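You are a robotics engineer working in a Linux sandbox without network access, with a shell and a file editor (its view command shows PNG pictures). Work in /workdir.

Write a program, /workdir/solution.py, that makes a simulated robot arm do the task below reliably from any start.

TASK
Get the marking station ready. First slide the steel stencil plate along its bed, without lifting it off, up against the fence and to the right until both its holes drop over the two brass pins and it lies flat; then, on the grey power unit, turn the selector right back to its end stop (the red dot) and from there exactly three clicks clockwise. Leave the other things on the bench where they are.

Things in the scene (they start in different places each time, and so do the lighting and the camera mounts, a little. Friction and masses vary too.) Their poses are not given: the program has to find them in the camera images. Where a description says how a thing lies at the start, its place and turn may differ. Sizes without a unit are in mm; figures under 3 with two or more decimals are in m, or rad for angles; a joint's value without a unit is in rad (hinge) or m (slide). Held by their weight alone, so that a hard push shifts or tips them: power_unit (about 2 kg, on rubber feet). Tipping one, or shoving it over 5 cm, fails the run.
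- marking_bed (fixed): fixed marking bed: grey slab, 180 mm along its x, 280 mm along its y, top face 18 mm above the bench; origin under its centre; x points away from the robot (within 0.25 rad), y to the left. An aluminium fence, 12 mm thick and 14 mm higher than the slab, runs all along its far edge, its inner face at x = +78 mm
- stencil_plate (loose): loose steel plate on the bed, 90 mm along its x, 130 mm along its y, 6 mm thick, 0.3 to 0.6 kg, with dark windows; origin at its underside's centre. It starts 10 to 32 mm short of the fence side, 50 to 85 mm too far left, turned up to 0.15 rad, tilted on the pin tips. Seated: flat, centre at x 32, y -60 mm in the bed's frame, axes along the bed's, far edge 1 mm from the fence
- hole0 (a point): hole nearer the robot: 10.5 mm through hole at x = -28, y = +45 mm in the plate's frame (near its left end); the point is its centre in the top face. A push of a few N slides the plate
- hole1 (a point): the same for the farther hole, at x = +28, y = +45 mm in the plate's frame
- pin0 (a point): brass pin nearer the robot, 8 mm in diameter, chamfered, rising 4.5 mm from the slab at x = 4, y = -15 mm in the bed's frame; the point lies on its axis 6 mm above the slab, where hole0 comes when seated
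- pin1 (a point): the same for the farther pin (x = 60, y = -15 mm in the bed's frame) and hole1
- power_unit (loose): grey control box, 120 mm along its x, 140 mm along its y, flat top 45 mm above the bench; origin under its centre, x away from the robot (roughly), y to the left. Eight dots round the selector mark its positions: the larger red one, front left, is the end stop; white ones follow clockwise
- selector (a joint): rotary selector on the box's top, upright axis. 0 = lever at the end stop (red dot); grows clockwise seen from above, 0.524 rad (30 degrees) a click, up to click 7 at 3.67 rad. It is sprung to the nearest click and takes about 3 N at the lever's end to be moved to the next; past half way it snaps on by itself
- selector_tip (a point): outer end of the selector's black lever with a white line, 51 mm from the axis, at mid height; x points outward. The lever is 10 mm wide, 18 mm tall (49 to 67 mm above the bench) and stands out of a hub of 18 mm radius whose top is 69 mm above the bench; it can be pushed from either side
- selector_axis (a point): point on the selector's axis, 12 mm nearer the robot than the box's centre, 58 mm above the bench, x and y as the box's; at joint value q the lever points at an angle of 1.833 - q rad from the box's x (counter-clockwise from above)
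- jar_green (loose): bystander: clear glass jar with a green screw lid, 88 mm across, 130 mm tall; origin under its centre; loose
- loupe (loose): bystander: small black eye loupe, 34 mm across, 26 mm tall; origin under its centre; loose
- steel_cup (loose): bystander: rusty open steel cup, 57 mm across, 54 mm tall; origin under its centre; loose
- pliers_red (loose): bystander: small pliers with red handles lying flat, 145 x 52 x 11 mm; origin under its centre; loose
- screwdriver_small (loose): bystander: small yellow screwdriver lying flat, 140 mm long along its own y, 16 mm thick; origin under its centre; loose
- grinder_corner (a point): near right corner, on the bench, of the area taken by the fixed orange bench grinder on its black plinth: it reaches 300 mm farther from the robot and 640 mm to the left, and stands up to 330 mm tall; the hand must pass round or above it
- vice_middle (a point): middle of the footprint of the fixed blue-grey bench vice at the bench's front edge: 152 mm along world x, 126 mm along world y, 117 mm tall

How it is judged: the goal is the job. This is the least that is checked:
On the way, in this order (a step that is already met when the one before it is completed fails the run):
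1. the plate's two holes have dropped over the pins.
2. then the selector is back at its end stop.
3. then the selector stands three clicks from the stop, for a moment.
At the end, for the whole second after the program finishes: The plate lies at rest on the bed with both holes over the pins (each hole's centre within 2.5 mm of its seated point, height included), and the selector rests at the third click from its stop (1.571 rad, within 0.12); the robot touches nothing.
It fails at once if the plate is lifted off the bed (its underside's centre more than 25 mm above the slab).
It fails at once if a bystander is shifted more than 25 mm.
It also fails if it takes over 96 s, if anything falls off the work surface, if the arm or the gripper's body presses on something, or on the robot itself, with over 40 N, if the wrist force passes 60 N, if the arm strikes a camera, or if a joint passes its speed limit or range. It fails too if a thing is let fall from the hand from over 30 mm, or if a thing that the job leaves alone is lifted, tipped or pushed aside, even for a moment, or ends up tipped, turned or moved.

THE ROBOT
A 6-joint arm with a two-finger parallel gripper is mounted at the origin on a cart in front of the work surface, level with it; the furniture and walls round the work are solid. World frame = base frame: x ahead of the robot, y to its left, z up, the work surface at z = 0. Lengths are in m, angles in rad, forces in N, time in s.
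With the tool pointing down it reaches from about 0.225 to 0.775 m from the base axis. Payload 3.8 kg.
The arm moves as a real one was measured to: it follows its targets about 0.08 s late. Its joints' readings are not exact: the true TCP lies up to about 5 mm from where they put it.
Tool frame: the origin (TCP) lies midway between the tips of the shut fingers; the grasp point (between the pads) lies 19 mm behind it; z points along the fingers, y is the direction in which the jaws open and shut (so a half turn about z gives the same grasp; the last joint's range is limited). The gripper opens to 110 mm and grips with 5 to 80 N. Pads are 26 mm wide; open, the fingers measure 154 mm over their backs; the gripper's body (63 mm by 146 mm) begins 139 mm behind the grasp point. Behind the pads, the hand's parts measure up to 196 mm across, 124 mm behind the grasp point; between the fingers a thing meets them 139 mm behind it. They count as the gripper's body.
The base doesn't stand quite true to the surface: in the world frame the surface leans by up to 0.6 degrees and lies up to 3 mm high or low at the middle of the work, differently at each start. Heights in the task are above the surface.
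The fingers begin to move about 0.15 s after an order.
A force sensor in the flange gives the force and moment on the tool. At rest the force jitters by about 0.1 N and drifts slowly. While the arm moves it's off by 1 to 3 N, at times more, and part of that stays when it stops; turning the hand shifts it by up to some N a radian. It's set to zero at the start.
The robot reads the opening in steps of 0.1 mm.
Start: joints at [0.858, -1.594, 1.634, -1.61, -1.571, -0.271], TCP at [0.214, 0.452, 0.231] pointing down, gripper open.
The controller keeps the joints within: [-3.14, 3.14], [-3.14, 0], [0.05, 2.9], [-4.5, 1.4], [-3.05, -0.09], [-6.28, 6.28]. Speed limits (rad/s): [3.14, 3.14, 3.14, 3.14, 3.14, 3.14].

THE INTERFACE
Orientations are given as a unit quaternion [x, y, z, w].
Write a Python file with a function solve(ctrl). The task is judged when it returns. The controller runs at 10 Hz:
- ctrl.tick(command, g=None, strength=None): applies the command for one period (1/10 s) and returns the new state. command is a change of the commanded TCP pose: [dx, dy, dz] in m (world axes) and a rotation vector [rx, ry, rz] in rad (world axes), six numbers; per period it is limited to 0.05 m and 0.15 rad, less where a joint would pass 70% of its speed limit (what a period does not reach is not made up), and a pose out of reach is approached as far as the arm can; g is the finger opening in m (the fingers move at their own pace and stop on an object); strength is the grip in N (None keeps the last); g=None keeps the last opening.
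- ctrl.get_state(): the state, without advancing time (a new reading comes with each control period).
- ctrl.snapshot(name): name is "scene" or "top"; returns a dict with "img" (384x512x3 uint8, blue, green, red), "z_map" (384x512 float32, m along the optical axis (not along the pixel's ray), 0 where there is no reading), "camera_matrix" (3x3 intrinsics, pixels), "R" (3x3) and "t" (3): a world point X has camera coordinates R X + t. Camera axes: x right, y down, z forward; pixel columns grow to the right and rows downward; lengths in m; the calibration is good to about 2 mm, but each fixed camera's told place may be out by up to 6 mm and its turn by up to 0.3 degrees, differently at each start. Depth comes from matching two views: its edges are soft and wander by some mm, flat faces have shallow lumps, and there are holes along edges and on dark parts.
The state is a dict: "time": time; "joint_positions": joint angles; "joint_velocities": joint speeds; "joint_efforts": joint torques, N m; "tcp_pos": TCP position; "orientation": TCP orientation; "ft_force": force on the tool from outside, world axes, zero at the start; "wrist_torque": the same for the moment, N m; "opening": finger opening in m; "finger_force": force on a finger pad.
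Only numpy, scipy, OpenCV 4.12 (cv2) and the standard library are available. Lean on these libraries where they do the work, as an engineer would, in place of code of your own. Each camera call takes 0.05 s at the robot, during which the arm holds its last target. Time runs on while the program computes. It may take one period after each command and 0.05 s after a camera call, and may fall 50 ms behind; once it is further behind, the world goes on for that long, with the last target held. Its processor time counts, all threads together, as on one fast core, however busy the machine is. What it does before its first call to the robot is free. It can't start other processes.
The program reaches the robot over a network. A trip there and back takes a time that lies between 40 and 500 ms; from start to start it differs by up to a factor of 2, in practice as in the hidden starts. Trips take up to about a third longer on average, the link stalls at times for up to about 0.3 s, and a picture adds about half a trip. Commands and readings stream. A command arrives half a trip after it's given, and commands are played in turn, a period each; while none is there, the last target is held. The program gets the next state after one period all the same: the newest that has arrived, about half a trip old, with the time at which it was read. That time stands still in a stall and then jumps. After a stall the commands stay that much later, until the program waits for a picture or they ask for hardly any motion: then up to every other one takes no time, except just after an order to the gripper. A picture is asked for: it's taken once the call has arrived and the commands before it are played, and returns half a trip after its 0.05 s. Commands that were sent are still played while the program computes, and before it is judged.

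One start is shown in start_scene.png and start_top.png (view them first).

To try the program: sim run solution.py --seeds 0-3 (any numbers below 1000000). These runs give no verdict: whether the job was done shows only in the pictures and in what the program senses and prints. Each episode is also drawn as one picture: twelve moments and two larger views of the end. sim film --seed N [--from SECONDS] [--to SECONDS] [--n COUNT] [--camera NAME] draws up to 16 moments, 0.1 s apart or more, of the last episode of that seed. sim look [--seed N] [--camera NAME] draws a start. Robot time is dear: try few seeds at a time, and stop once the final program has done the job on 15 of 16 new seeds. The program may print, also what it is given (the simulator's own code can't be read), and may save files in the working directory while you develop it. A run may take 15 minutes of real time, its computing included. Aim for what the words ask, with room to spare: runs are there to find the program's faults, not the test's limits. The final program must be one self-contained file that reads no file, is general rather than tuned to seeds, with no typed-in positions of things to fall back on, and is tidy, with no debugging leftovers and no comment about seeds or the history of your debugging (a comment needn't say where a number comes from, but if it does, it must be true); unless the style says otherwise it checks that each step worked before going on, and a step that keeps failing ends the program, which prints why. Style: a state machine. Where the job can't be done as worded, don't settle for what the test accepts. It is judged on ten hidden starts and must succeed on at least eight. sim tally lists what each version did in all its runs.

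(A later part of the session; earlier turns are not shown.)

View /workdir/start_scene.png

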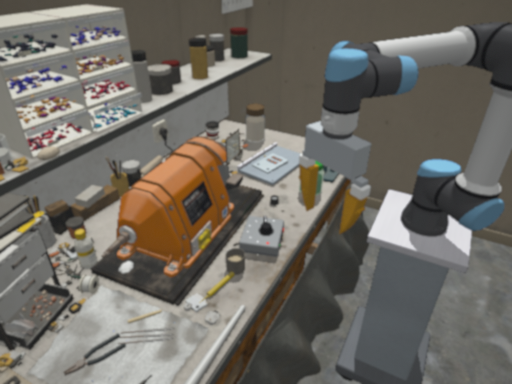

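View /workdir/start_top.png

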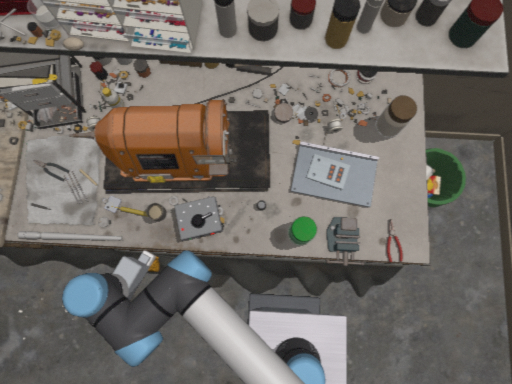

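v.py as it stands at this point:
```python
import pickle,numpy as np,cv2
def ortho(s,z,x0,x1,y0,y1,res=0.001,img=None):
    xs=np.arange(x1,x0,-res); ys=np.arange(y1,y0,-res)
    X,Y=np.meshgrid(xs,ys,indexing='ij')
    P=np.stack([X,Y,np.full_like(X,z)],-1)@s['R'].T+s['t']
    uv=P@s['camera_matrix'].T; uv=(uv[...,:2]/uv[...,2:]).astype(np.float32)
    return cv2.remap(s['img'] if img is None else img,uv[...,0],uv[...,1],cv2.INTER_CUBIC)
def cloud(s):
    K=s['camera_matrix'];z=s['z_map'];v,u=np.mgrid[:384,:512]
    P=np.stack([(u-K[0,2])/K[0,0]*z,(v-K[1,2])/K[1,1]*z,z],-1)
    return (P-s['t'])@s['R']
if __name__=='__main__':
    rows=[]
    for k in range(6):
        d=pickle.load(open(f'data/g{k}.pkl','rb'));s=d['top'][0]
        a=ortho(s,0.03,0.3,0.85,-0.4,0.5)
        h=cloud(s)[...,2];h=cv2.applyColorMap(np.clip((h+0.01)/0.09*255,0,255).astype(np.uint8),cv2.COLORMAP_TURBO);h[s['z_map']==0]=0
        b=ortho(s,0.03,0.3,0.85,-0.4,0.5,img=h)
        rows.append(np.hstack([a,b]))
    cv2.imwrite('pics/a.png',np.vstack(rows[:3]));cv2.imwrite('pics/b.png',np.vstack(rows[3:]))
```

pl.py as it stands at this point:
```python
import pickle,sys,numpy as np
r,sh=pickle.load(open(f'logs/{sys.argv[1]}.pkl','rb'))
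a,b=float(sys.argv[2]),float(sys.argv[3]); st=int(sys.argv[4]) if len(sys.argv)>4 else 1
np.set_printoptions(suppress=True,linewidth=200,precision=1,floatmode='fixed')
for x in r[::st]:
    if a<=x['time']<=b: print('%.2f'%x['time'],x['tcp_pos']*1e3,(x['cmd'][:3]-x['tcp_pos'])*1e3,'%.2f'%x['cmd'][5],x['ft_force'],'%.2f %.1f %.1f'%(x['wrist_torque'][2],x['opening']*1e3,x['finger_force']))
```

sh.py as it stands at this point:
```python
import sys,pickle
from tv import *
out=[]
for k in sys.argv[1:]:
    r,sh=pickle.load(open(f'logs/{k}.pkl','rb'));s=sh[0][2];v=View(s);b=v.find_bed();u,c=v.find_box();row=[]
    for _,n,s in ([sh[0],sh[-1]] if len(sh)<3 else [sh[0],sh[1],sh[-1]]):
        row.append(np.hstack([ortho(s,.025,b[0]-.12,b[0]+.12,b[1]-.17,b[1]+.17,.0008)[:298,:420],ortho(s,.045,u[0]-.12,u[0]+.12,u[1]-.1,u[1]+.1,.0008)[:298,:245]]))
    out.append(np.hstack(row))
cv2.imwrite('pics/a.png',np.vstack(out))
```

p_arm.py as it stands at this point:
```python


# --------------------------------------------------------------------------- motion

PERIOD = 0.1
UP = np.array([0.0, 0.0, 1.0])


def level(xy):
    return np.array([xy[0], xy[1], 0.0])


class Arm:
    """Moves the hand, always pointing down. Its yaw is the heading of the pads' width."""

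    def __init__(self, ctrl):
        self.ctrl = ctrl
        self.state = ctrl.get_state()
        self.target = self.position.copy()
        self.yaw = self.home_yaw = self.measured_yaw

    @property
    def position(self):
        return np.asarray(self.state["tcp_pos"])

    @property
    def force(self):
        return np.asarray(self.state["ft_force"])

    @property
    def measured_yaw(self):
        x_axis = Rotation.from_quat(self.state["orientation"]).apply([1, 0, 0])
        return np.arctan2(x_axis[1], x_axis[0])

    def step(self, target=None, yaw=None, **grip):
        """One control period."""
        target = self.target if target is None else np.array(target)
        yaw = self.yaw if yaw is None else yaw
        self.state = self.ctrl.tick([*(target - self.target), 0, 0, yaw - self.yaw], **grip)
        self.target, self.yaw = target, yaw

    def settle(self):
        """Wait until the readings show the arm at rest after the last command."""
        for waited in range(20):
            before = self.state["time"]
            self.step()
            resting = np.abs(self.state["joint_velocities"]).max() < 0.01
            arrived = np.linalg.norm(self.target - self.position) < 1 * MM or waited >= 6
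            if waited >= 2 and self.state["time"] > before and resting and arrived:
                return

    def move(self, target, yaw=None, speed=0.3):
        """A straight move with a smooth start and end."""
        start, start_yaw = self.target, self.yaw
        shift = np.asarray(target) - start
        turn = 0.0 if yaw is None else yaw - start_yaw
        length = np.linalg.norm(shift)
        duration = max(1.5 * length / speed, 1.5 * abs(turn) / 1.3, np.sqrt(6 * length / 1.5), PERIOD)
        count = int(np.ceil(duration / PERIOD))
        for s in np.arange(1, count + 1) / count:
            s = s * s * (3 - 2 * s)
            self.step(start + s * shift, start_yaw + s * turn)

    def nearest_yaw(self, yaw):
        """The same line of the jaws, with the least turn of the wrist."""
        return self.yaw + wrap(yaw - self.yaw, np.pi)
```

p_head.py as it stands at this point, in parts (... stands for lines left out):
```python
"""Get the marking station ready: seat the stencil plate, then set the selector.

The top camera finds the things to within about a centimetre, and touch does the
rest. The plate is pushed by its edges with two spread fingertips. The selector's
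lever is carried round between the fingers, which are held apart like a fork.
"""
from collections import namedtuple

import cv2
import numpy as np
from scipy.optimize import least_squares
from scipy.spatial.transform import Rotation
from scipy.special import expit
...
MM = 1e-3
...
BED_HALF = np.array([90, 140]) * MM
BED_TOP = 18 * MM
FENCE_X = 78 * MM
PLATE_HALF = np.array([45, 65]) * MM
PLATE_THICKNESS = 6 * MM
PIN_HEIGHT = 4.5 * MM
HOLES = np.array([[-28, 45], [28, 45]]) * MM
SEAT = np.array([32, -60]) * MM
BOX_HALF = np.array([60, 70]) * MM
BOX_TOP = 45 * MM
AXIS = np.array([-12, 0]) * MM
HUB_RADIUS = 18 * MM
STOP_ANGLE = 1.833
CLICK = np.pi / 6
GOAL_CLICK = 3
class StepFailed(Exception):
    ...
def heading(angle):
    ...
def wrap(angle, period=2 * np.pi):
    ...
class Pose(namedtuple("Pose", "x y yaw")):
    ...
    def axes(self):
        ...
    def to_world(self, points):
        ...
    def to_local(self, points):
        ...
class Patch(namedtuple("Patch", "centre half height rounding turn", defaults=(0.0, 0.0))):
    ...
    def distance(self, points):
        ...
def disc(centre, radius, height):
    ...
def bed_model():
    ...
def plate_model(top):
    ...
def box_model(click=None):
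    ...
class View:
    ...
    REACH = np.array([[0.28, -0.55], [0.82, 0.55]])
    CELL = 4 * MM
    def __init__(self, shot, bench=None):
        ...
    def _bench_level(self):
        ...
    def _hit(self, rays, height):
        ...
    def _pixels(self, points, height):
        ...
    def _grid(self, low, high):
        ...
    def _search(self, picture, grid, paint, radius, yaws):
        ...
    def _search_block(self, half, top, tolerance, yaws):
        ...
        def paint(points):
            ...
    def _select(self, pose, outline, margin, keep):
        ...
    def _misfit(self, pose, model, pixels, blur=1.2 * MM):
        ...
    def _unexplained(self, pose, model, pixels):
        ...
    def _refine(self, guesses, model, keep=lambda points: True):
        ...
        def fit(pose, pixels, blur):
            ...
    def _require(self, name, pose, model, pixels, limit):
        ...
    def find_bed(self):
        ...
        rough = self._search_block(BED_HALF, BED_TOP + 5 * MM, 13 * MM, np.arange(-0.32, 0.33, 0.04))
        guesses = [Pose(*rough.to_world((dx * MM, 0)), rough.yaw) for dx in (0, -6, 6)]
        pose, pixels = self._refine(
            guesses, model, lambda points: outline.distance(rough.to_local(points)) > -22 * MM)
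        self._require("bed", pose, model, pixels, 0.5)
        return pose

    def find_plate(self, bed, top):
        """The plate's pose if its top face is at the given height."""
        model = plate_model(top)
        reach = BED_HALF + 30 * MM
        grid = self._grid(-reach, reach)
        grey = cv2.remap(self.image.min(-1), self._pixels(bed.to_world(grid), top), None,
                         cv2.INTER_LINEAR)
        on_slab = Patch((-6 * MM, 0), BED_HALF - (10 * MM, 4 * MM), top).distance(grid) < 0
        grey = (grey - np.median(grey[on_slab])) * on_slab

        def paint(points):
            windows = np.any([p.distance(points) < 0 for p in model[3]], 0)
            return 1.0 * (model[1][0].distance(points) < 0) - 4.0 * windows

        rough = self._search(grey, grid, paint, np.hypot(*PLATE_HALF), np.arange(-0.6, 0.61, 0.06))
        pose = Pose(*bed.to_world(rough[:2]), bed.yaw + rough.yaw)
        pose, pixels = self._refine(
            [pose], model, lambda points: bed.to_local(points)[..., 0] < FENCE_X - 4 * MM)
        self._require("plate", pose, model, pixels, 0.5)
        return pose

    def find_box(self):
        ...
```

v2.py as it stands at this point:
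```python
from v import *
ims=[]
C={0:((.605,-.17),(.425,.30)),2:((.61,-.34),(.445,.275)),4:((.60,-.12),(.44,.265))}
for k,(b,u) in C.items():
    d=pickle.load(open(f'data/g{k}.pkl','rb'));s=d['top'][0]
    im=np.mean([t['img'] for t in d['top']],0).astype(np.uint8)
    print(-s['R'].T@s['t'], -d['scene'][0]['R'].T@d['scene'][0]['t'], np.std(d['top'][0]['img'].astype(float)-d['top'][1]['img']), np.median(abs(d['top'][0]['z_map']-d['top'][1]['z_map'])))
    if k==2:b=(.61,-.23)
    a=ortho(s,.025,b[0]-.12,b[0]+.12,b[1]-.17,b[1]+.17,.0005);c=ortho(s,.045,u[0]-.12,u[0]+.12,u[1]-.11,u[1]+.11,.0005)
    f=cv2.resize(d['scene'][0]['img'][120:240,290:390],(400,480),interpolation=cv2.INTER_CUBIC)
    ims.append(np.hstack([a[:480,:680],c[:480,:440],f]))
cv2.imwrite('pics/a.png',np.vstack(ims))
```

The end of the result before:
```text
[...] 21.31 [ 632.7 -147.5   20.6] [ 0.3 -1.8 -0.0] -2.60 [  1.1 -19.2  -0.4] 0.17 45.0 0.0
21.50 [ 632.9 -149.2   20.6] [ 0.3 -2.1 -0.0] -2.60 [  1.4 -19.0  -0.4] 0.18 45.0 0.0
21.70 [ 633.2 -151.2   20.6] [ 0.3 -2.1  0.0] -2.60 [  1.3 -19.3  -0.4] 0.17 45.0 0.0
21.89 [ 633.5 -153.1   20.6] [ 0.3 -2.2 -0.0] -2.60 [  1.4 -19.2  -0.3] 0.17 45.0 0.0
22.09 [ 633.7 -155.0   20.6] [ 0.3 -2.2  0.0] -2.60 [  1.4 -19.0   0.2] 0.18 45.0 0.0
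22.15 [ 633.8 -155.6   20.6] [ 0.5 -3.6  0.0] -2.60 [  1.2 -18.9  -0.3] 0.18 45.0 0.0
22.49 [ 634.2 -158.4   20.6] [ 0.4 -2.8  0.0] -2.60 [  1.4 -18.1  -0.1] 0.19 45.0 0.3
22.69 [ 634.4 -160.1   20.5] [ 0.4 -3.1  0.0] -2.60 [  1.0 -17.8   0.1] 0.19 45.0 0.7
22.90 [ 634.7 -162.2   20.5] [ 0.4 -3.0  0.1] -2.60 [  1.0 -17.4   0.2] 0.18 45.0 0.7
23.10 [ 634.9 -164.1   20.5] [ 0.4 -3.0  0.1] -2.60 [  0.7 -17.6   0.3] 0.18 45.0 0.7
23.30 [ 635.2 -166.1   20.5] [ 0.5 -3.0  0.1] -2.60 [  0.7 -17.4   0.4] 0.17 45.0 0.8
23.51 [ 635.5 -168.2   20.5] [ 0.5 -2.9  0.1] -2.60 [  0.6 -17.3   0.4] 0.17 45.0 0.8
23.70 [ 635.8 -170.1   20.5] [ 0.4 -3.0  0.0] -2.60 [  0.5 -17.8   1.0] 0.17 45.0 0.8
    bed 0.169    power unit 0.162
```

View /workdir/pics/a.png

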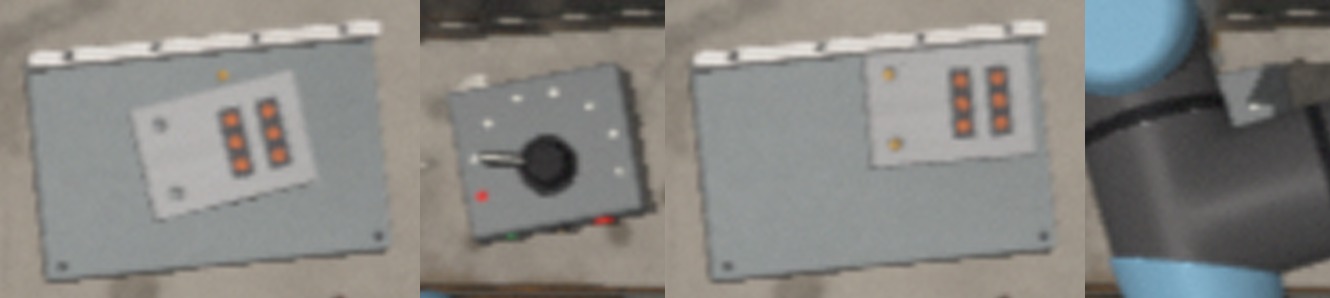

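```bash
cd /workdir; cat > p_arm.py <<'E'


# --------------------------------------------------------------------------- motion

PERIOD = 0.1
PAD_HALF_WIDTH = 13 * MM
MAX_LEAD = 3 * MM       # how far orders may run ahead of the readings while feeling
TOUCH = 0.4             # N, the least load that counts as contact


def at_height(xy, z):
    return np.array([xy[0], xy[1], z])


class Arm:
    """Moves the hand, always pointing down. Its yaw is the heading of the pads' width."""

    def __init__(self, ctrl):
        self.ctrl = ctrl
        self.state = ctrl.get_state()
        self.fresh = True
        self.target = self.home = self.position
        x_axis = Rotation.from_quat(self.state["orientation"]).apply([1, 0, 0])
        self.yaw = self.home_yaw = np.arctan2(x_axis[1], x_axis[0])

    @property
    def position(self):
        return np.array(self.state["tcp_pos"])

    @property
    def force(self):
        return np.array(self.state["ft_force"])

    @property
    def pad_load(self):
        """Load on both pads together. Unlike the wrist's reading, it does not drift."""
        return 2 * self.state["finger_force"]

    def jaw_yaw(self, yaw):
        """The yaw with the same line of the jaws that is nearest to the wrist's start."""
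        return self.home_yaw + wrap(yaw - self.home_yaw, np.pi)

    def step(self, target=None, yaw=None, **grip):
        """One control period."""
        target = self.target if target is None else target
        yaw = self.yaw if yaw is None else yaw
        before = self.state["time"]
        self.state = self.ctrl.tick([*(target - self.target), 0, 0, yaw - self.yaw], **grip)
        self.fresh = self.state["time"] > before
        self.target, self.yaw = target, yaw

    def settle(self):
        """Wait until the readings show the arm at rest at its target."""
        for waited in range(15):
            self.step()
            resting = np.abs(self.state["joint_velocities"]).max() < 0.02
            arrived = np.linalg.norm(self.target - self.position) < 0.7 * MM
            if waited >= 1 and self.fresh and resting and arrived:
                return

    def follow(self, path, duration, max_load=np.inf):
        """Run along path(s) -> (position, yaw), s from 0 to 1, starting and ending smoothly."""
        count = max(1, int(np.ceil(duration / PERIOD)))
        for s in np.arange(1, count + 1) / count:
            self.step(*path(s * s * (3 - 2 * s)))
            if self.pad_load > max_load:
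                self.step(self.position)
                raise StepFailed("the fingers met something unexpected")

    def move(self, target, yaw=None, max_load=np.inf):
        """A straight move at up to 0.45 m/s, 1.5 m/s^2 and 1.3 rad/s."""
        start, start_yaw = self.target, self.yaw
        turn = 0.0 if yaw is None else yaw - start_yaw
        length = np.linalg.norm(target - start)
        duration = max(1.5 * length / 0.45, np.sqrt(6 * length / 1.5), 1.5 * abs(turn) / 1.3)
        self.follow(lambda s: (start + s * (target - start), start_yaw + s * turn), duration, max_load)

    def rise(self, z):
        if self.target[2] < z:
            self.move(at_height(self.target, z))

    def feel_along(self, path, length, speed, load):
        """Creep along path(distance) -> (position, yaw) until a load is met, then ease off.

        Returns the distance at which the load was met, or None if it never was.
        """
        self.settle()
        rest_force, gone = self.force, 0.0
        for _ in range(int(3 * length / speed / PERIOD) + 10):
            lead = np.linalg.norm(self.target - self.position)
            if self.pad_load > load or np.linalg.norm(self.force - rest_force) > load + 5:
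                self.step(*path(gone - lead - 2 * MM))
                return gone - lead
            if gone >= length and lead < 0.5 * MM:
                break
            if self.fresh and lead < MAX_LEAD:
                gone = min(gone + speed * PERIOD, length)
            self.step(*path(gone))
        return None

    def feel(self, direction, length, speed, load):
        """Creep in a straight line. Returns where the load was met, or None."""
        start, direction = self.target, np.asarray(direction) / np.linalg.norm(direction)
        met = self.feel_along(lambda d: (start + d * direction, self.yaw), length, speed, load)
        return None if met is None else start + met * direction

    def feel_height(self, name, lowest, speed=8 * MM):
        """The height, as the arm reads it, of the surface below the fingertips."""
        contact = self.feel((0, 0, -1), self.target[2] - lowest, speed, TOUCH)
        if contact is None:
            raise StepFailed(f"the {name} was not felt under the fingers")
        return contact[2]

    def set_opening(self, opening, strength):
        self.step(g=opening, strength=strength)
        for _ in range(12):
            if abs(self.state["opening"] - opening) < 1 * MM:
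                return
            self.step()
        raise StepFailed("the fingers are blocked")

    def gauge(self, width, play):
        """Close slowly on a thing until a pad touches it, and open again.

        Returns how far the thing's middle lies from the hand's, along the jaws' line.
        """
        opening = wide = width + 2 * play
        self.set_opening(wide, strength=5)
        self.settle()
        rest_force = self.force
        while self.pad_load < TOUCH:
            if opening < width - 12 * MM:
                raise StepFailed("there is nothing between the fingers")
            opening -= 0.7 * MM * self.fresh
            self.step(g=opening)
        gap = max(self.state["opening"] - width, 0) / 2
        push = self.force - rest_force
        for _ in range(4):
            self.step(g=wide)
            push += self.force - rest_force
        return gap * np.sign(push[:2] @ heading(self.yaw + np.pi / 2))


# --------------------------------------------------------------------------- the job

TRAVEL_HEIGHT = 0.2         # clears the jar and the vice
HEIGHT_DOUBT = 12 * MM      # of a surface that has not been touched yet
PLACE_DOUBT = 14 * MM       # between the camera's places and the arm's
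SKIM = 2.2 * MM             # of the fingertips over the slab while they push
PUSH_SPEED = 10 * MM
BLOCKED = 7.0               # N, well above what slides the plate
FORK_RADIUS = 39 * MM
FORK_GAP = 18 * MM
STOP_LOAD = 5.5             # N, well above what turns the selector
MAX_TRIES = 3


class Job:
    """The state machine. Each state is a method that returns the next state."""

    def __init__(self, ctrl):
        self.ctrl = ctrl
        self.arm = Arm(ctrl)
        self.bench = self.bed = self.plate = self.box = self.click = None
        self.bed_shift = np.zeros(2)    # arm's places less the camera's, along the bed's axes
        self.slab_z = None
        self.axis = self.fork_z = self.stop_yaw = None

    def run(self):
        failures = Counter()
        state = restart = self.find_plate
        while state is not None:
            if state == self.find_selector:
                restart = state
            try:
                state = state()
            except StepFailed as failure:
                name = state.__name__
                failures[name] += 1
                print(f"{name} failed: {failure}")
                self.arm.rise(TRAVEL_HEIGHT)
                if failures[name] == MAX_TRIES:
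                    print(f"Giving up: {name} failed {MAX_TRIES} times.")
                    return
                state = restart
        print("The plate is seated and the selector stands three clicks from its stop.")

    def look(self):
        """A picture with the arm out of the way."""
        self.arm.rise(TRAVEL_HEIGHT)
        self.arm.move(self.arm.home)
        view = View(self.ctrl.snapshot("top"), self.bench)
        self.bench = view.bench
        return view

    # The plate

    def on_bed(self, xy, z):
        """The arm's position for a place in the bed's frame."""
        return at_height(self.bed.to_world(np.add(xy, self.bed_shift)), z)

    def plate_in_bed(self, points):
        return self.bed.to_local(self.plate.to_world(points))

    def lower_beside_plate(self, xy, yaw, opening, z):
        """Bring the spread fingers down to a height over a place on the bed."""
        arm = self.arm
        arm.step(g=opening, strength=40)
        arm.move(self.on_bed(xy, arm.target[2]), arm.jaw_yaw(self.bed.yaw + yaw))
        arm.move(self.on_bed(xy, z), max_load=BLOCKED)

    def find_plate(self):
        view = self.look()
        if self.bed is None:
            self.bed = view.find_bed()
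        self.plate = view.find_plate(self.bed, BED_TOP + PLATE_THICKNESS + PIN_HEIGHT)
        return self.push_to_fence

    def push_to_fence(self):
        """Two fingertips on the near edge square the plate up and carry it to the fence."""
        arm = self.arm
        self.bed_shift = np.zeros(2)
        near_edge = self.plate_in_bed(PLATE_HALF * [[-1, 1], [-1, -1]])
        start = (near_edge[:, 0].min() - PAD_HALF_WIDTH - PLACE_DOUBT, near_edge[:, 1].mean())
        self.lower_beside_plate(start, 0, 70 * MM, BED_TOP + HEIGHT_DOUBT)
        self.slab_z = arm.feel_height("bed", BED_TOP - HEIGHT_DOUBT)
        arm.move(self.on_bed(start, self.slab_z + SKIM))

        end = FENCE_X - 2 * PLATE_HALF[0] - PAD_HALF_WIDTH
        forward = at_height(self.bed.axes[0], 0)
        contact = arm.feel(forward, end - start[0] + PLACE_DOUBT, PUSH_SPEED, BLOCKED)
        arm.move(arm.target - 4 * MM * forward)
        if contact is None:
            raise StepFailed("the plate did not meet the fence")
        shift = self.bed.to_local(contact[:2])[0] - end
        if shift < -PLACE_DOUBT:
            raise StepFailed("the plate stuck short of the fence")
        self.bed_shift[0] = shift
        arm.rise(self.slab_z + 35 * MM)
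        return self.slide_onto_pins

    def slide_onto_pins(self):
        """Push the plate along the fence until the pins, dropping into its holes, stop it."""
        arm = self.arm
        plate_y = self.plate_in_bed((0, 0))[1]
        side = 1 if plate_y > SEAT[1] - 4 * MM else -1      # from the right if it went too far
        reach = PLATE_HALF[1] + PAD_HALF_WIDTH
        start = (SEAT[0] - 2 * MM, plate_y + side * (reach + PLACE_DOUBT + 3 * MM))
        self.lower_beside_plate(start, np.pi / 2, 45 * MM, self.slab_z + 6 * MM)
        if side > 0:
            self.slab_z = arm.feel_height("bed", self.slab_z - 6 * MM)
        arm.move(self.on_bed(start, self.slab_z + SKIM))

        # A slight slant lets the fingertips' friction keep the plate against the fence.
        along = at_height(np.array([0.04, -side]) @ self.bed.axes, 0)
        end = SEAT[1] + side * reach
        contact = arm.feel(along, abs(end - start[1]) + PLACE_DOUBT, PUSH_SPEED, BLOCKED)
        arm.move(arm.target - 4 * MM * along)
        if contact is None:
            raise StepFailed("the pins did not catch the plate")
        shift = self.bed.to_local(contact[:2])[1] - end
        if side * shift > PLACE_DOUBT:
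            raise StepFailed("the plate stuck short of the pins")
        self.bed_shift[1] = shift
        if side > 0:
            self.slab_z = arm.feel_height("bed", self.slab_z - 4 * MM)
        return self.feel_plate_flat

    def feel_plate_flat(self):
        """Touch the plate between its holes, where it would stand high if it lay on a pin."""
        arm = self.arm
        above = self.slab_z + PLATE_THICKNESS + PIN_HEIGHT + 2 * MM
        arm.rise(above + 5 * MM)
        self.lower_beside_plate(SEAT + HOLES.mean(0), np.pi / 2, 30 * MM, above)
        proud = arm.feel_height("plate", self.slab_z) - self.slab_z - PLATE_THICKNESS
        if proud > PIN_HEIGHT / 2:
            raise StepFailed(f"the plate stands {proud / MM:.1f} mm off the bed")
        return self.check_plate

    def check_plate(self):
        self.plate = self.look().find_plate(self.bed, BED_TOP + PLATE_THICKNESS)
        miss = np.linalg.norm(self.plate_in_bed(HOLES) - (SEAT + HOLES), axis=1).max()
        if miss > 3.5 * MM:
            raise StepFailed(f"a hole is seen {miss / MM:.1f} mm from its pin")
        return self.find_selector

    # The selector. Its angle is counted clockwise from the end stop.

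    def lever_heading(self, angle):
        return heading(self.box.yaw + STOP_ANGLE - angle)

    def fork_pose(self, angle):
        """Position and yaw of the hand when it straddles the lever at an angle."""
        return (at_height(self.axis + FORK_RADIUS * self.lever_heading(angle), self.fork_z),
                self.stop_yaw - angle)

    def sweep(self, angle):
        """Carry the lever to an angle, at up to 0.9 rad/s."""
        start = self.stop_yaw - self.arm.yaw
        self.arm.follow(lambda s: self.fork_pose(start + s * (angle - start)),
                        max(1.5 * abs(angle - start) / 0.9, 1.0), max_load=2 * STOP_LOAD)

    def find_selector(self):
        self.box, self.click = self.look().find_box()
        return self.centre_on_hub

    def centre_on_hub(self):
        """Find the selector's axis by gauging the hub along two lines that miss the lever."""
        arm = self.arm
        angle = self.click * CLICK
        middle = max(self.click, GOAL_CLICK) * CLICK / 2
        self.stop_yaw = arm.jaw_yaw(self.box.yaw + STOP_ANGLE - middle) + middle
        yaws = self.stop_yaw - angle + np.array([0.44, -0.44])
        guess = self.box.to_world(AXIS) + self.bed_shift @ self.bed.axes

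        arm.step(g=76 * MM, strength=40)
        arm.move(at_height(guess, TRAVEL_HEIGHT), yaws[0])
        top = BOX_TOP + self.slab_z - BED_TOP
        arm.move(at_height(guess, top + HEIGHT_DOUBT), max_load=STOP_LOAD)
        self.fork_z = arm.feel_height("power unit", top - HEIGHT_DOUBT, speed=6 * MM) + 8 * MM
        arm.rise(self.fork_z)

        offsets = []
        for yaw in yaws:
            arm.move(at_height(guess, self.fork_z), yaw, max_load=STOP_LOAD)
            offsets.append(arm.gauge(2 * HUB_RADIUS, play=11 * MM))
        self.axis = guess + np.linalg.solve([heading(yaw + np.pi / 2) for yaw in yaws], offsets)
        if np.linalg.norm(self.axis - guess) > PLACE_DOUBT:
            raise StepFailed("the hub is not felt where it was seen")
        return self.turn_to_stop

    def turn_to_stop(self):
        arm = self.arm
        position, yaw = self.fork_pose(self.click * CLICK)
        arm.move(at_height(self.axis, self.fork_z), yaw, max_load=STOP_LOAD)
        arm.move(position, max_load=STOP_LOAD)
        arm.set_opening(FORK_GAP, strength=20)
        self.sweep(0)
        met = arm.feel_along(lambda d: self.fork_pose(-d / FORK_RADIUS), 10 * MM, 2.5 * MM, STOP_LOAD)
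        if met is None:
            raise StepFailed("the end stop was not felt")
        return self.turn_three_clicks

    def turn_three_clicks(self):
        arm = self.arm
        self.sweep(GOAL_CLICK * CLICK)
        arm.settle()
        arm.set_opening(FORK_GAP + 14 * MM, strength=20)
        return self.check_selector

    def check_selector(self):
        _, click = self.look().find_box()
        if click != GOAL_CLICK:
            raise StepFailed(f"the selector is seen at click {click}")
        return None


def solve(ctrl):
    Job(ctrl).run()
E
sed -i 's/^from collections import namedtuple/from collections import Counter, namedtuple/' p_head.py
cat > dbg.py <<'E'

def _wrap(name):
    f=getattr(Job,name)
    def g(self):
        n0=len(self.ctrl.rows)
        try: return f(self)
        finally:
            R=self.ctrl.rows[n0:]; x=''
            if name in('find_plate','check_plate') and self.plate: x=f'bed {np.round(self.bed,3)} plate {np.round(self.plate_in_bed((0,0))*1e3,1)} {self.plate.yaw-self.bed.yaw:.3f}'
            if name in('slide_onto_pins',): x=f'shift {np.round(self.bed_shift*1e3,1)} slab {self.slab_z*1e3:.1f}'
            if name=='feel_plate_flat': x=f'proud {(self.arm.target[2]-.002-self.slab_z-.006)*1e3:.1f}'
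            if name=='find_selector': x=f'{np.round(self.box,3)} click {self.click}'
            if name=='centre_on_hub' and self.axis is not None: x=f'axis-guess {np.round((self.axis-self.box.to_world(AXIS)-self.bed_shift@self.bed.axes)*1e3,1)} z {self.fork_z*1e3:.1f}'
            if name=='turn_to_stop': x=f'stop at {self.arm.yaw-self.stop_yaw+.002/FORK_RADIUS:.3f}'
            if name=='check_selector':
                u,c=View(self.ctrl.shots[-1][2],self.bench).find_box(); x=f'click {c} box moved {np.round((np.array(u)-self.box)*1e3,1)}'
            print(f"{self.arm.state['time']:.1f} {name} max {max([2*r['finger_force'] for r in R]+[0]):.1f}N {x}")
    g.__name__=name; setattr(Job,name,g)
for _n in 'find_plate push_to_fence slide_onto_pins feel_plate_flat check_plate find_selector centre_on_hub turn_to_stop turn_three_clicks check_selector'.split(): _wrap(_n)
E
cat p_head.py p_arm.py > solution.py; cat solution.py dbg.py log.py > t.py; sim run t.py --seeds 1-2
python3 - <<'E'
from v import *
for k in range(6):
    s=pickle.load(open(f'data/g{k}.pkl','rb'))['top'][0];P=cloud(s)[s['z_map']>0]
    print([round(np.percentile(P[(P[:,0]>.5)&(P[:,0]<.8)&(P[:,1]>.1)&(P[:,1]<.45)&(P[:,2]>z)&(P[:,2]<z+.04),0],1),3) for z in(.08,.12,.16,.2,.24)], end=' ')
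    Q=P[(P[:,0]>.7)&(P[:,0]<.86)&(P[:,1]<-.15)&(P[:,1]>-.45)&(P[:,2]>.08)];print(Q.min(0).round(3),Q.max(0).round(3))
E
```

```text
seed 1: ran (64.6 s, 0.72 s of it while the program computed)
  peaks (forces smoothed over 0.04 s; joint_speed as a share of its limit): {'wrist_N': 17.48, 'joint_speed': 0.38}
  printed:
    0.1 find_plate max 0.0N bed [ 0.653 -0.128  0.235] plate [15.2  3.2] -0.082
    11.7 push_to_fence max 15.8N 
    26.3 slide_onto_pins max 12.2N shift [  6.9 -10.1] slab 16.8
    28.7 feel_plate_flat max 9.8N proud -0.0
    32.2 check_plate max 1.0N bed [ 0.653 -0.128  0.235] plate [ 32.  -61.4] 0.001
    32.5 find_selector max 0.0N [0.419 0.181 0.022] click 5
    47.5 centre_on_hub max 8.6N axis-guess [-5.   2.7] z 53.6
    57.0 turn_to_stop max 5.6N stop at 0.156
    60.5 turn_three_clicks max 5.3N 
    62.5 check_selector max 0.0N click 3 box moved [-0.5 -0.2  2.3]
    The plate is seated and the selector stands three clicks from its stop.
    log 1
seed 2: ran (66.42 s, 0.56 s of it while the program computed)
  peaks (forces smoothed over 0.04 s; joint_speed as a share of its limit): {'wrist_N': 17.36, 'joint_speed': 0.38}
  printed:
    0.0 find_plate max 0.0N bed [ 0.602 -0.13  -0.103] plate [ 1.2 15.5] 0.049
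    12.2 push_to_fence max 17.7N 
    27.5 slide_onto_pins max 13.5N shift [-3.7 -2.2] slab 15.5
    29.9 feel_plate_flat max 12.4N proud -0.5
    33.3 check_plate max 7.4N bed [ 0.602 -0.13  -0.103] plate [ 31.7 -62.6] 0.001
    33.7 find_selector max 0.0N [0.43  0.323 0.501] click 6
    48.8 centre_on_hub max 6.7N axis-guess [-2.8  1.3] z 53.6
    59.0 turn_to_stop max 6.1N stop at 0.145
    62.6 turn_three_clicks max 5.7N 
    64.5 check_selector max 0.0N click 3 box moved [-0.2 -0.2  9.1]
    The plate is seated and the selector stands three clicks from its stop.
    log 2
seed 1 drawn, picture: /workdir/pics/film_9_1.png
seed 2 drawn, picture: /workdir/pics/film_9_2.png
2 run
[np.float64(0.571), np.float64(0.571), np.float64(0.582), np.float64(0.577), np.float64(0.572)] [ 0.777 -0.45   0.08 ] [ 0.86  -0.15   0.358]
[np.float64(0.568), np.float64(0.566), np.float64(0.575), np.float64(0.58), np.float64(0.576)] [ 0.758 -0.449  0.08 ] [ 0.86  -0.15   0.354]
[np.float64(0.576), np.float64(0.58), np.float64(0.589), np.float64(0.587), np.float64(0.583)] [ 0.789 -0.449  0.08 ] [ 0.86  -0.15   0.355]
[np.float64(0.577), np.float64(0.578), np.float64(0.583), np.float64(0.584), np.float64(0.58)] [ 0.774 -0.448  0.081] [ 0.86  -0.15   0.355]
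[np.float64(0.568), np.float64(0.567), np.float64(0.569), np.float64(0.577), np.float64(0.572)] [ 0.732 -0.45   0.08 ] [ 0.86 -0.15  0.36]
[np.float64(0.57), np.float64(0.568), np.float64(0.571), np.float64(0.58), np.float64(0.571)] [ 0.733 -0.449  0.08 ] [ 0.86  -0.15   0.353]
```

View /workdir/pics/film_9_2.png

```bash
cd /workdir; python3 pl.py 2 37.5 63.5 | cut -c1-110 | awk '{print}' | sed -n '1,400p' | awk '$NF>0 || NR%4==0'; python3 sh.py 1 2 >/dev/null
```

View /workdir/pics/a.png

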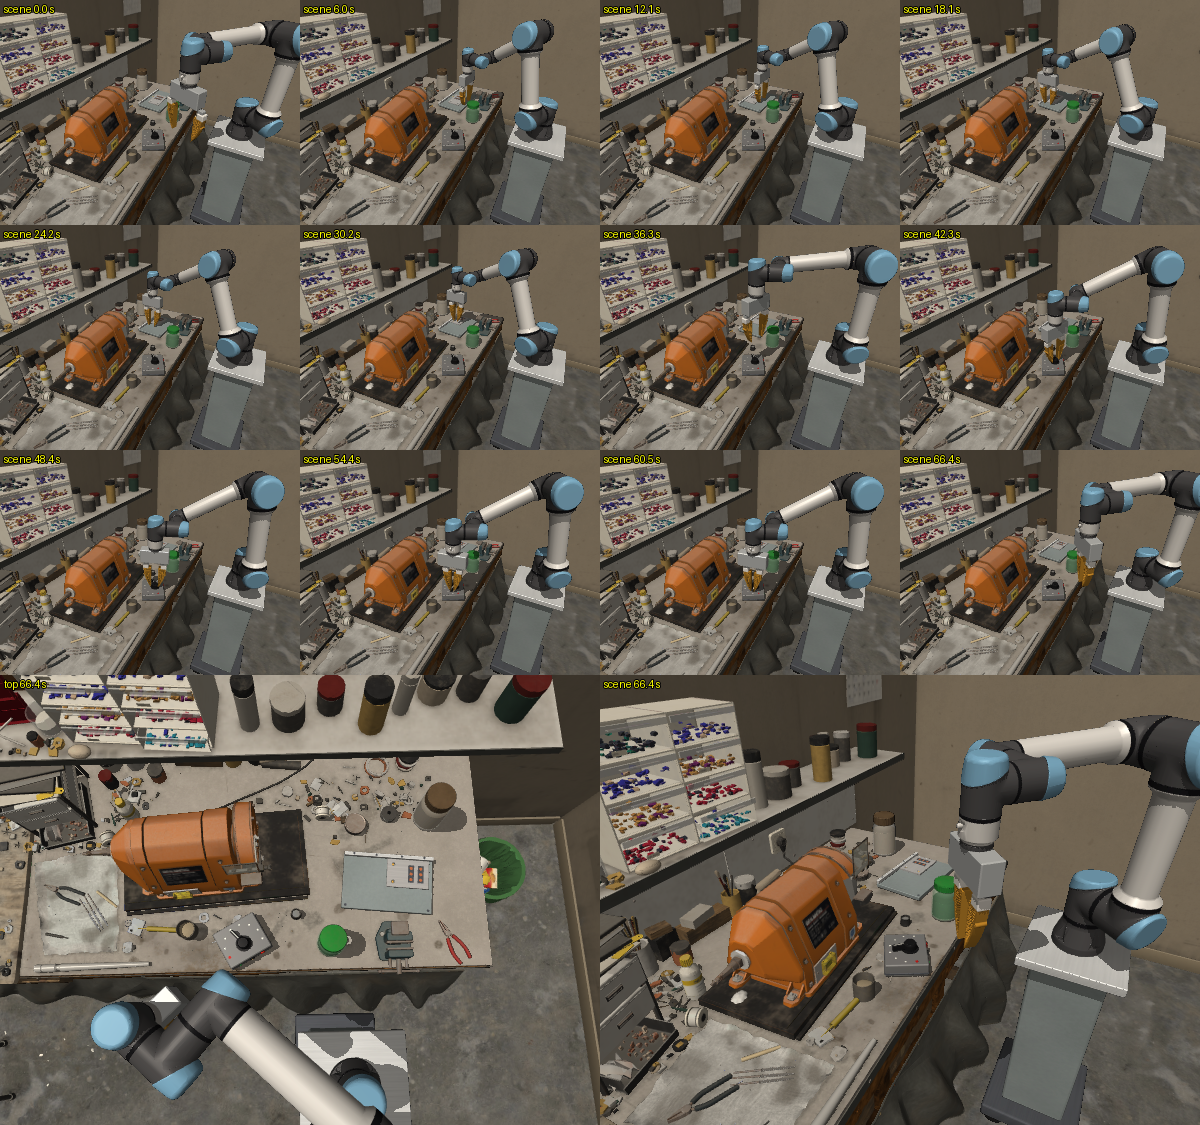

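```text
37.89 [415.3 315.0  53.3] [ 0.0  0.0 -1.2] -1.50 [-3.1 -1.5  0.6] 0.02 76.0 0.0
38.29 [415.3 315.0  51.1] [-0.0 -0.0 -1.4] -1.50 [-3.5 -1.4 -0.1] 0.05 76.0 0.0
38.69 [415.3 315.0  48.7] [-0.0 -0.0 -1.4] -1.50 [-3.2 -1.4  0.2] 0.05 76.0 0.0
39.10 [415.3 315.0  46.2] [-0.0 -0.0 -1.4] -1.50 [-3.0 -1.2 -0.0] 0.03 76.0 0.0
39.20 [415.3 315.0  45.6] [-0.0 -0.0 -1.4] -1.50 [-3.3 -1.2  0.8] 0.04 76.0 0.3
39.30 [415.4 315.0  45.2] [-0.1 -0.1  2.5] -1.50 [-4.1 -2.0  3.2] 0.05 76.0 1.8
39.40 [415.4 315.1  44.9] [-0.2 -0.1  5.7] -1.50 [-5.0 -2.3  6.3] 0.06 76.0 3.4
39.50 [415.2 315.0  46.8] [0.0 0.0 6.8] -1.50 [-3.4 -1.6 -0.4] 0.02 76.0 0.0
39.88 [415.3 315.0  53.7] [-0.0 -0.0 -0.0] -1.50 [-3.1 -1.0 -0.5] 0.03 76.0 0.0
40.30 [415.3 315.0  53.6] [-0.0  0.0 -0.0] -1.50 [-3.3 -1.1 -0.7] 0.04 58.0 0.0
40.69 [415.3 315.0  53.6] [ 0.0 -0.0 -0.0] -1.50 [-3.2 -1.3 -0.4] 0.04 57.4 0.0
41.10 [415.3 315.0  53.6] [-0.0  0.0 -0.0] -1.50 [-3.8 -1.4 -0.6] 0.04 54.6 0.0
41.50 [415.3 315.0  53.6] [-0.0 -0.0 -0.0] -1.50 [-3.2 -1.0 -0.5] 0.05 51.8 0.0
41.90 [415.3 315.0  53.6] [-0.0  0.0 -0.0] -1.50 [-3.4 -1.2 -0.5] 0.03 49.0 0.0
42.28 [415.3 315.0  53.6] [-0.0 -0.0 -0.0] -1.50 [-3.7 -0.8 -0.1] 0.04 46.2 0.0
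42.69 [415.3 315.0  53.6] [-0.0 -0.0 -0.0] -1.50 [-3.3 -1.4 -0.6] 0.04 43.5 0.0
43.10 [415.3 315.0  53.6] [-0.0 -0.0 -0.0] -1.50 [-3.3 -1.1 -0.3] 0.02 40.6 0.0
43.49 [415.3 315.0  53.6] [-0.0 -0.0 -0.0] -1.50 [-3.3 -1.0 -0.3] 0.04 37.8 0.0
43.60 [415.3 315.0  53.6] [-0.0 -0.0 -0.0] -1.50 [-3.1 -1.1 -0.4] 0.04 37.1 0.1
43.70 [415.3 315.0  53.7] [-0.0 -0.1 -0.0] -1.50 [-3.2 -0.9 -0.3] 0.03 36.4 0.3
43.80 [415.3 315.1  53.7] [-0.1 -0.1 -0.0] -1.50 [-2.8  0.1 -0.6] 0.03 35.8 0.6
43.80 [415.3 315.1  53.7] [-0.1 -0.1 -0.0] -1.50 [-2.8  0.1 -0.6] 0.03 35.8 0.6
44.00 [415.4 315.3  53.7] [-0.1 -0.3 -0.1] -1.50 [-1.9  1.2 -1.3] 0.03 34.3 2.2
44.30 [415.3 315.0  53.6] [-0.0 -0.0 -0.0] -1.57 [-3.1 -1.3 -0.2] 0.03 58.0 0.0
44.70 [415.3 315.0  53.6] [-0.0 -0.0 -0.0] -2.00 [-3.2 -0.8 -0.7] 0.03 58.0 0.0
45.09 [415.3 315.0  53.6] [-0.0 -0.0 -0.0] -2.36 [-4.1 -0.4 -0.1] 0.03 58.0 0.0
45.49 [415.3 315.0  53.6] [ 0.0 -0.0 -0.0] -2.38 [-4.6  0.3 -0.6] 0.01 58.0 0.0
45.90 [415.3 315.0  53.6] [-0.0  0.0 -0.0] -2.38 [-4.4 -0.2 -0.0] 0.03 57.9 0.0
46.30 [415.3 315.0  53.6] [-0.0 -0.0 -0.0] -2.38 [-4.3 -0.0 -0.5] 0.02 55.2 0.0
46.70 [415.3 315.0  53.6] [-0.0 -0.0 -0.0] -2.38 [-4.0  0.1 -0.4] 0.02 52.4 0.0
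47.10 [415.3 315.0  53.6] [-0.0 -0.0 -0.0] -2.38 [-4.5  0.2 -0.5] 0.01 49.6 0.0
47.50 [415.3 315.0  53.6] [-0.0  0.0 -0.0] -2.38 [-4.4  0.1 -0.1] 0.02 46.8 0.0
47.89 [415.3 315.0  53.6] [-0.0 -0.0 -0.0] -2.38 [-3.8  0.3 -0.4] 0.01 44.1 0.0
48.29 [415.3 315.0  53.6] [0.0 0.0 0.0] -2.38 [-4.3  0.3 -0.2] 0.01 41.2 0.1
48.40 [415.2 314.9  53.6] [0.1 0.0 0.0] -2.38 [-4.8 -0.1 -0.0] 0.03 40.5 0.4
48.49 [415.1 314.9  53.6] [0.2 0.0 0.1] -2.38 [-5.7 -0.7  0.2] 0.02 39.9 0.7
48.60 [415.0 314.9  53.5] [0.3 0.1 0.1] -2.38 [-6.8 -0.8  0.1] 0.01 39.1 1.3
48.68 [414.9 314.9  53.5] [0.4 0.1 0.2] -2.38 [-7.7 -1.0  0.6] 0.03 38.5 1.8
49.10 [415.1 315.1  53.6] [-1.2  0.5 -0.0] -2.16 [-4.8  0.5  0.2] 0.01 58.0 0.0
49.50 [412.8 316.1  53.6] [ 3.9 -4.3 -0.0] -1.94 [-3.7 -0.9 -0.2] 0.04 58.0 0.0
49.90 [433.2 294.7  53.7] [ 6.3 -6.6 -0.0] -1.94 [-3.1 -1.4  0.1] 0.02 58.0 0.0
50.30 [439.4 288.1  53.6] [-0.0  0.0  0.0] -1.94 [-4.3 -0.4 -0.2] 0.03 19.5 0.0
50.70 [439.5 288.2  53.6] [0.7 0.7 0.0] -1.91 [-4.2 -0.7 -0.2] 0.04 18.0 0.0
51.09 [441.4 290.1  53.6] [ 2.0  2.4 -0.0] -1.79 [-4.0 -0.4 -0.5] 0.02 18.0 0.0
51.19 [442.2 291.0  53.6] [2.2 2.8 0.0] -1.74 [-5.0 -1.0 -0.4] 0.03 18.0 0.4
51.30 [442.9 292.0  53.5] [2.5 3.3 0.2] -1.70 [-7.1 -3.3  0.4] -0.00 18.0 1.7
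51.40 [443.8 293.3  53.4] [2.6 3.8 0.2] -1.64 [-6.9 -4.6  0.6] -0.01 18.0 1.9
51.50 [444.8 294.8  53.5] [2.6 4.3 0.2] -1.59 [-6.7 -3.6  0.5] -0.00 18.0 1.5
51.60 [446.0 296.5  53.5] [2.4 4.6 0.1] -1.53 [-5.9 -2.9  0.4] 0.02 18.0 1.0
51.70 [447.1 298.5  53.6] [2.2 5.0 0.1] -1.46 [-4.4 -2.7  1.1] 0.02 18.0 0.6
51.79 [448.1 300.5  53.6] [2.0 5.5 0.0] -1.39 [-3.9 -1.4 -0.1] 0.04 18.0 0.4
51.90 [449.1 303.0  53.6] [ 1.6  5.7 -0.0] -1.32 [-3.4 -1.2  0.9] 0.03 18.0 0.1
52.20 [451.0 310.8  53.6] [0.5 6.8 0.1] -1.10 [-3.6 -4.2  0.8] 0.02 18.0 1.5
52.30 [451.2 313.4  53.5] [-0.0  7.3  0.2] -1.01 [-4.3 -6.0  0.7] 0.01 18.0 2.2
52.40 [451.4 316.6  53.6] [-0.7  7.3  0.1] -0.93 [-3.5 -4.5  0.2] 0.01 18.0 1.5
52.50 [451.3 319.8  53.6] [-1.3  7.3  0.0] -0.85 [-2.1 -3.4  0.7] 0.01 18.0 0.8
52.60 [450.9 323.2  53.7] [-2.0  7.1 -0.0] -0.76 [-2.2 -2.3  0.9] 0.02 18.0 0.3
52.69 [450.2 326.2  53.7] [-2.7  7.2 -0.0] -0.68 [-2.0 -2.1  0.1] 0.01 18.0 0.0
52.90 [447.9 332.3  53.6] [-3.9  6.9  0.0] -0.50 [-0.2 -6.5  0.1] -0.03 18.0 2.4
53.00 [446.4 335.3  53.6] [-4.6  6.7  0.0] -0.41 [ 1.5 -3.9  0.8] -0.01 18.0 1.4
53.09 [444.7 338.1  53.7] [-5.3  6.3 -0.0] -0.32 [ 1.5 -3.2 -0.5] 0.01 18.0 1.1
53.20 [442.4 341.3  53.7] [-5.6  5.4 -0.1] -0.23 [-0.1 -1.5  0.4] 0.02 18.0 0.4
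53.50 [434.9 348.0  53.7] [-6.9  4.0 -0.1] 0.03 [ 3.8 -4.8 -1.3] -0.04 18.0 2.7
53.60 [432.1 349.9  53.7] [-7.2  3.4 -0.1] 0.12 [ 2.2 -1.4 -0.8] -0.01 18.0 1.4
53.70 [429.0 351.6  53.7] [-7.2  2.6 -0.1] 0.20 [ 2.8 -1.5  0.0] -0.03 18.0 1.2
53.79 [426.1 352.8  53.7] [-7.4  1.9 -0.1] 0.28 [ 2.5  0.8 -1.3] -0.01 18.0 0.6
53.90 [422.5 354.0  53.7] [-7.0  1.2 -0.1] 0.36 [1.0 0.3 0.0] -0.01 18.0 0.1
54.09 [416.8 354.9  53.8] [-7.3  0.3 -0.1] 0.52 [ 4.5 -0.8 -0.8] -0.07 18.0 2.0
54.20 [413.6 355.1  53.8] [-7.0 -0.3 -0.2] 0.59 [ 3.9  0.4 -0.8] -0.05 18.0 1.6
54.29 [410.7 355.2  53.8] [-6.8 -0.8 -0.2] 0.66 [ 2.3  0.6 -0.9] -0.04 18.0 1.1
54.40 [407.3 354.9  53.7] [-6.0 -1.3 -0.1] 0.73 [ 1.7  1.4 -0.0] -0.02 18.0 0.5
54.50 [404.5 354.5  53.7] [-5.5 -1.6 -0.1] 0.79 [ 0.1  2.0 -0.2] -0.02 18.0 0.1
54.69 [399.7 353.1  53.6] [-4.8 -2.0 -0.0] 0.91 [ 0.9  1.8 -0.1] -0.02 18.0 0.0
54.79 [397.8 352.3  53.8] [-4.7 -2.2 -0.2] 0.96 [ 3.9  2.6 -0.7] -0.05 18.0 1.6
54.90 [395.8 351.4  53.9] [-4.4 -2.2 -0.3] 1.01 [ 3.6  3.4 -0.9] -0.05 18.0 1.8
55.00 [393.8 350.4  53.9] [-3.8 -2.2 -0.2] 1.05 [ 2.9  3.2 -0.7] -0.04 18.0 1.2
55.10 [392.0 349.3  53.7] [-3.1 -2.1 -0.1] 1.09 [ 1.1  3.0 -0.9] -0.05 18.0 0.7
55.20 [390.4 348.4  53.7] [-2.6 -1.9 -0.1] 1.13 [ 0.6  2.9 -0.3] -0.04 18.0 0.4
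55.29 [389.2 347.6  53.7] [-2.2 -1.8 -0.0] 1.15 [-0.5  3.0 -0.2] -0.03 18.0 0.2
55.49 [387.2 346.0  53.6] [-1.3 -1.2 -0.0] 1.19 [ 0.0  2.8 -0.5] -0.03 18.0 0.0
55.86 [385.6 344.5  53.6] [-0.1 -0.1 -0.0] 1.20 [-0.1  2.7  0.8] -0.03 18.0 0.0
56.30 [385.5 344.5  53.6] [-0.4 -0.4 -0.0] 1.22 [-0.4  2.9  0.1] -0.03 18.0 0.0
56.70 [384.9 343.8  53.6] [-0.4 -0.5 -0.0] 1.24 [-0.3  3.2  0.2] -0.03 18.0 0.0
57.08 [384.2 343.2  53.6] [-0.5 -0.5 -0.0] 1.27 [-0.0  2.9  0.5] -0.04 18.0 0.0
57.50 [383.5 342.4  53.6] [-0.4 -0.5 -0.0] 1.29 [-0.3  3.2  0.3] -0.04 18.0 0.0
57.79 [383.0 341.8  53.6] [-0.4 -0.5 -0.0] 1.31 [-0.1  3.1  0.2] -0.05 18.0 0.1
57.90 [382.9 341.7  53.7] [-0.5 -0.5 -0.0] 1.32 [-0.1  3.1  0.4] -0.04 18.0 0.2
58.00 [382.8 341.5  53.7] [-0.5 -0.5 -0.1] 1.33 [-0.2  3.4  0.1] -0.06 18.0 0.4
58.02 [382.8 341.5  53.7] [-0.6 -0.7 -0.1] 1.33 [-0.2  3.6 -0.2] -0.05 18.0 0.5
58.20 [382.6 341.2  53.7] [-0.6 -0.6 -0.1] 1.34 [ 0.7  4.3 -0.6] -0.07 18.0 0.9
58.30 [382.5 341.0  53.8] [-0.6 -0.6 -0.1] 1.35 [ 1.3  4.7 -0.4] -0.07 18.0 1.1
58.39 [382.3 340.9  53.8] [-0.7 -0.7 -0.2] 1.35 [ 1.5  4.6 -0.3] -0.07 18.0 1.3
58.50 [382.2 340.7  53.8] [-0.7 -0.7 -0.2] 1.36 [ 2.2  4.7 -0.8] -0.08 18.0 1.5
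58.60 [382.1 340.5  53.8] [-0.8 -0.8 -0.2] 1.37 [ 2.4  5.8 -0.4] -0.07 18.0 1.8
58.70 [381.9 340.3  53.8] [-0.7 -0.7 -0.2] 1.37 [ 2.6  5.9 -0.3] -0.08 18.0 1.8
58.80 [381.9 340.2  53.9] [-0.8 -0.8 -0.3] 1.38 [ 3.2  6.7 -1.3] -0.10 18.0 2.4
58.90 [381.9 340.1  53.9] [-0.9 -0.9 -0.3] 1.38 [ 4.0  7.3 -1.6] -0.11 18.0 3.1
59.00 [381.7 339.9  53.9] [ 1.3  1.9 -0.3] 1.30 [ 4.2  6.7 -1.8] -0.11 18.0 2.9
59.09 [381.6 339.7  53.9] [ 1.6  2.3 -0.3] 1.29 [ 4.4  7.1 -1.8] -0.10 18.0 2.9
59.19 [382.0 340.6  53.8] [ 1.6  2.0 -0.1] 1.27 [-0.3  3.6 -0.6] -0.03 18.0 0.3
59.50 [384.0 342.9  53.6] [ 2.9  2.7 -0.0] 1.16 [-0.7  2.4 -0.4] -0.04 18.0 0.0
59.80 [387.6 346.3  53.6] [5.2 3.7 0.0] 0.97 [-1.3  0.6  0.1] -0.02 18.0 1.0
59.90 [389.2 347.4  53.4] [6.3 4.0 0.2] 0.89 [-3.5 -2.1  1.3] 0.03 18.0 2.7
60.00 [391.3 348.9  53.4] [7.0 3.7 0.2] 0.81 [-2.1  0.5  0.7] -0.00 18.0 1.5
60.10 [394.0 350.5  53.6] [7.5 3.2 0.1] 0.73 [-1.3  1.0  0.5] -0.00 18.0 0.8
60.20 [396.8 351.8  53.6] [7.9 2.7 0.0] 0.64 [-1.0  0.7  0.4] -0.00 18.0 0.5
60.30 [399.8 353.1  53.6] [8.3 2.0 0.0] 0.56 [-0.2  1.3 -0.1] -0.01 18.0 0.1
60.50 [406.1 354.6  53.5] [8.9 0.5 0.1] 0.38 [-3.8  0.2  0.2] 0.02 18.0 1.7
60.60 [409.1 354.9  53.3] [ 9.3 -0.1  0.3] 0.29 [-3.0 -0.6  1.0] 0.04 18.0 2.0
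60.70 [412.8 355.1  53.5] [ 8.9 -0.9  0.2] 0.20 [-2.1 -0.5  0.9] 0.02 18.0 1.1
60.80 [416.4 354.9  53.5] [ 8.4 -1.6  0.1] 0.12 [-0.8 -0.6  0.6] 0.00 18.0 0.5
60.90 [419.9 354.5  53.6] [ 7.8 -2.3  0.0] 0.04 [-0.3  0.9  0.3] -0.01 18.0 0.1
61.10 [425.9 352.8  53.5] [ 6.8 -3.2  0.1] -0.11 [-3.5  0.0  0.5] 0.03 18.0 1.6
61.20 [428.3 351.7  53.4] [ 6.5 -3.5  0.3] -0.17 [-5.1  0.2  1.1] 0.06 18.0 2.3
61.30 [431.1 350.3  53.5] [ 5.5 -3.4  0.1] -0.23 [-3.1  0.2  0.6] 0.05 18.0 1.5
61.40 [433.4 348.9  53.5] [ 4.6 -3.2  0.1] -0.27 [-3.4 -0.7 -0.0] 0.03 18.0 0.7
61.49 [435.4 347.7  53.6] [ 3.8 -3.0  0.0] -0.31 [-0.5 -1.2 -0.6] 0.02 18.0 0.2
61.90 [440.2 343.7  53.6] [ 0.4 -0.4 -0.0] -0.37 [-0.4  0.0  0.5] 0.01 18.0 0.0
62.29 [440.7 343.2  53.6] [-0.0  0.0  0.0] -0.37 [-0.6 -0.4 -0.1] 0.02 18.0 0.0
62.69 [440.7 343.2  53.6] [-0.0 -0.0  6.3] -0.37 [-0.7 -0.5 -0.0] 0.02 31.9 0.0
63.08 [440.5 343.1  82.0] [ 0.1  0.1 71.7] -0.37 [-0.3 -0.9 -0.7] 0.02 32.0 0.0
63.50 [441.0 343.4 185.0] [-5.6  2.4 15.7] -0.37 [-0.8 -1.9  0.6] 0.02 32.0 0.0
```

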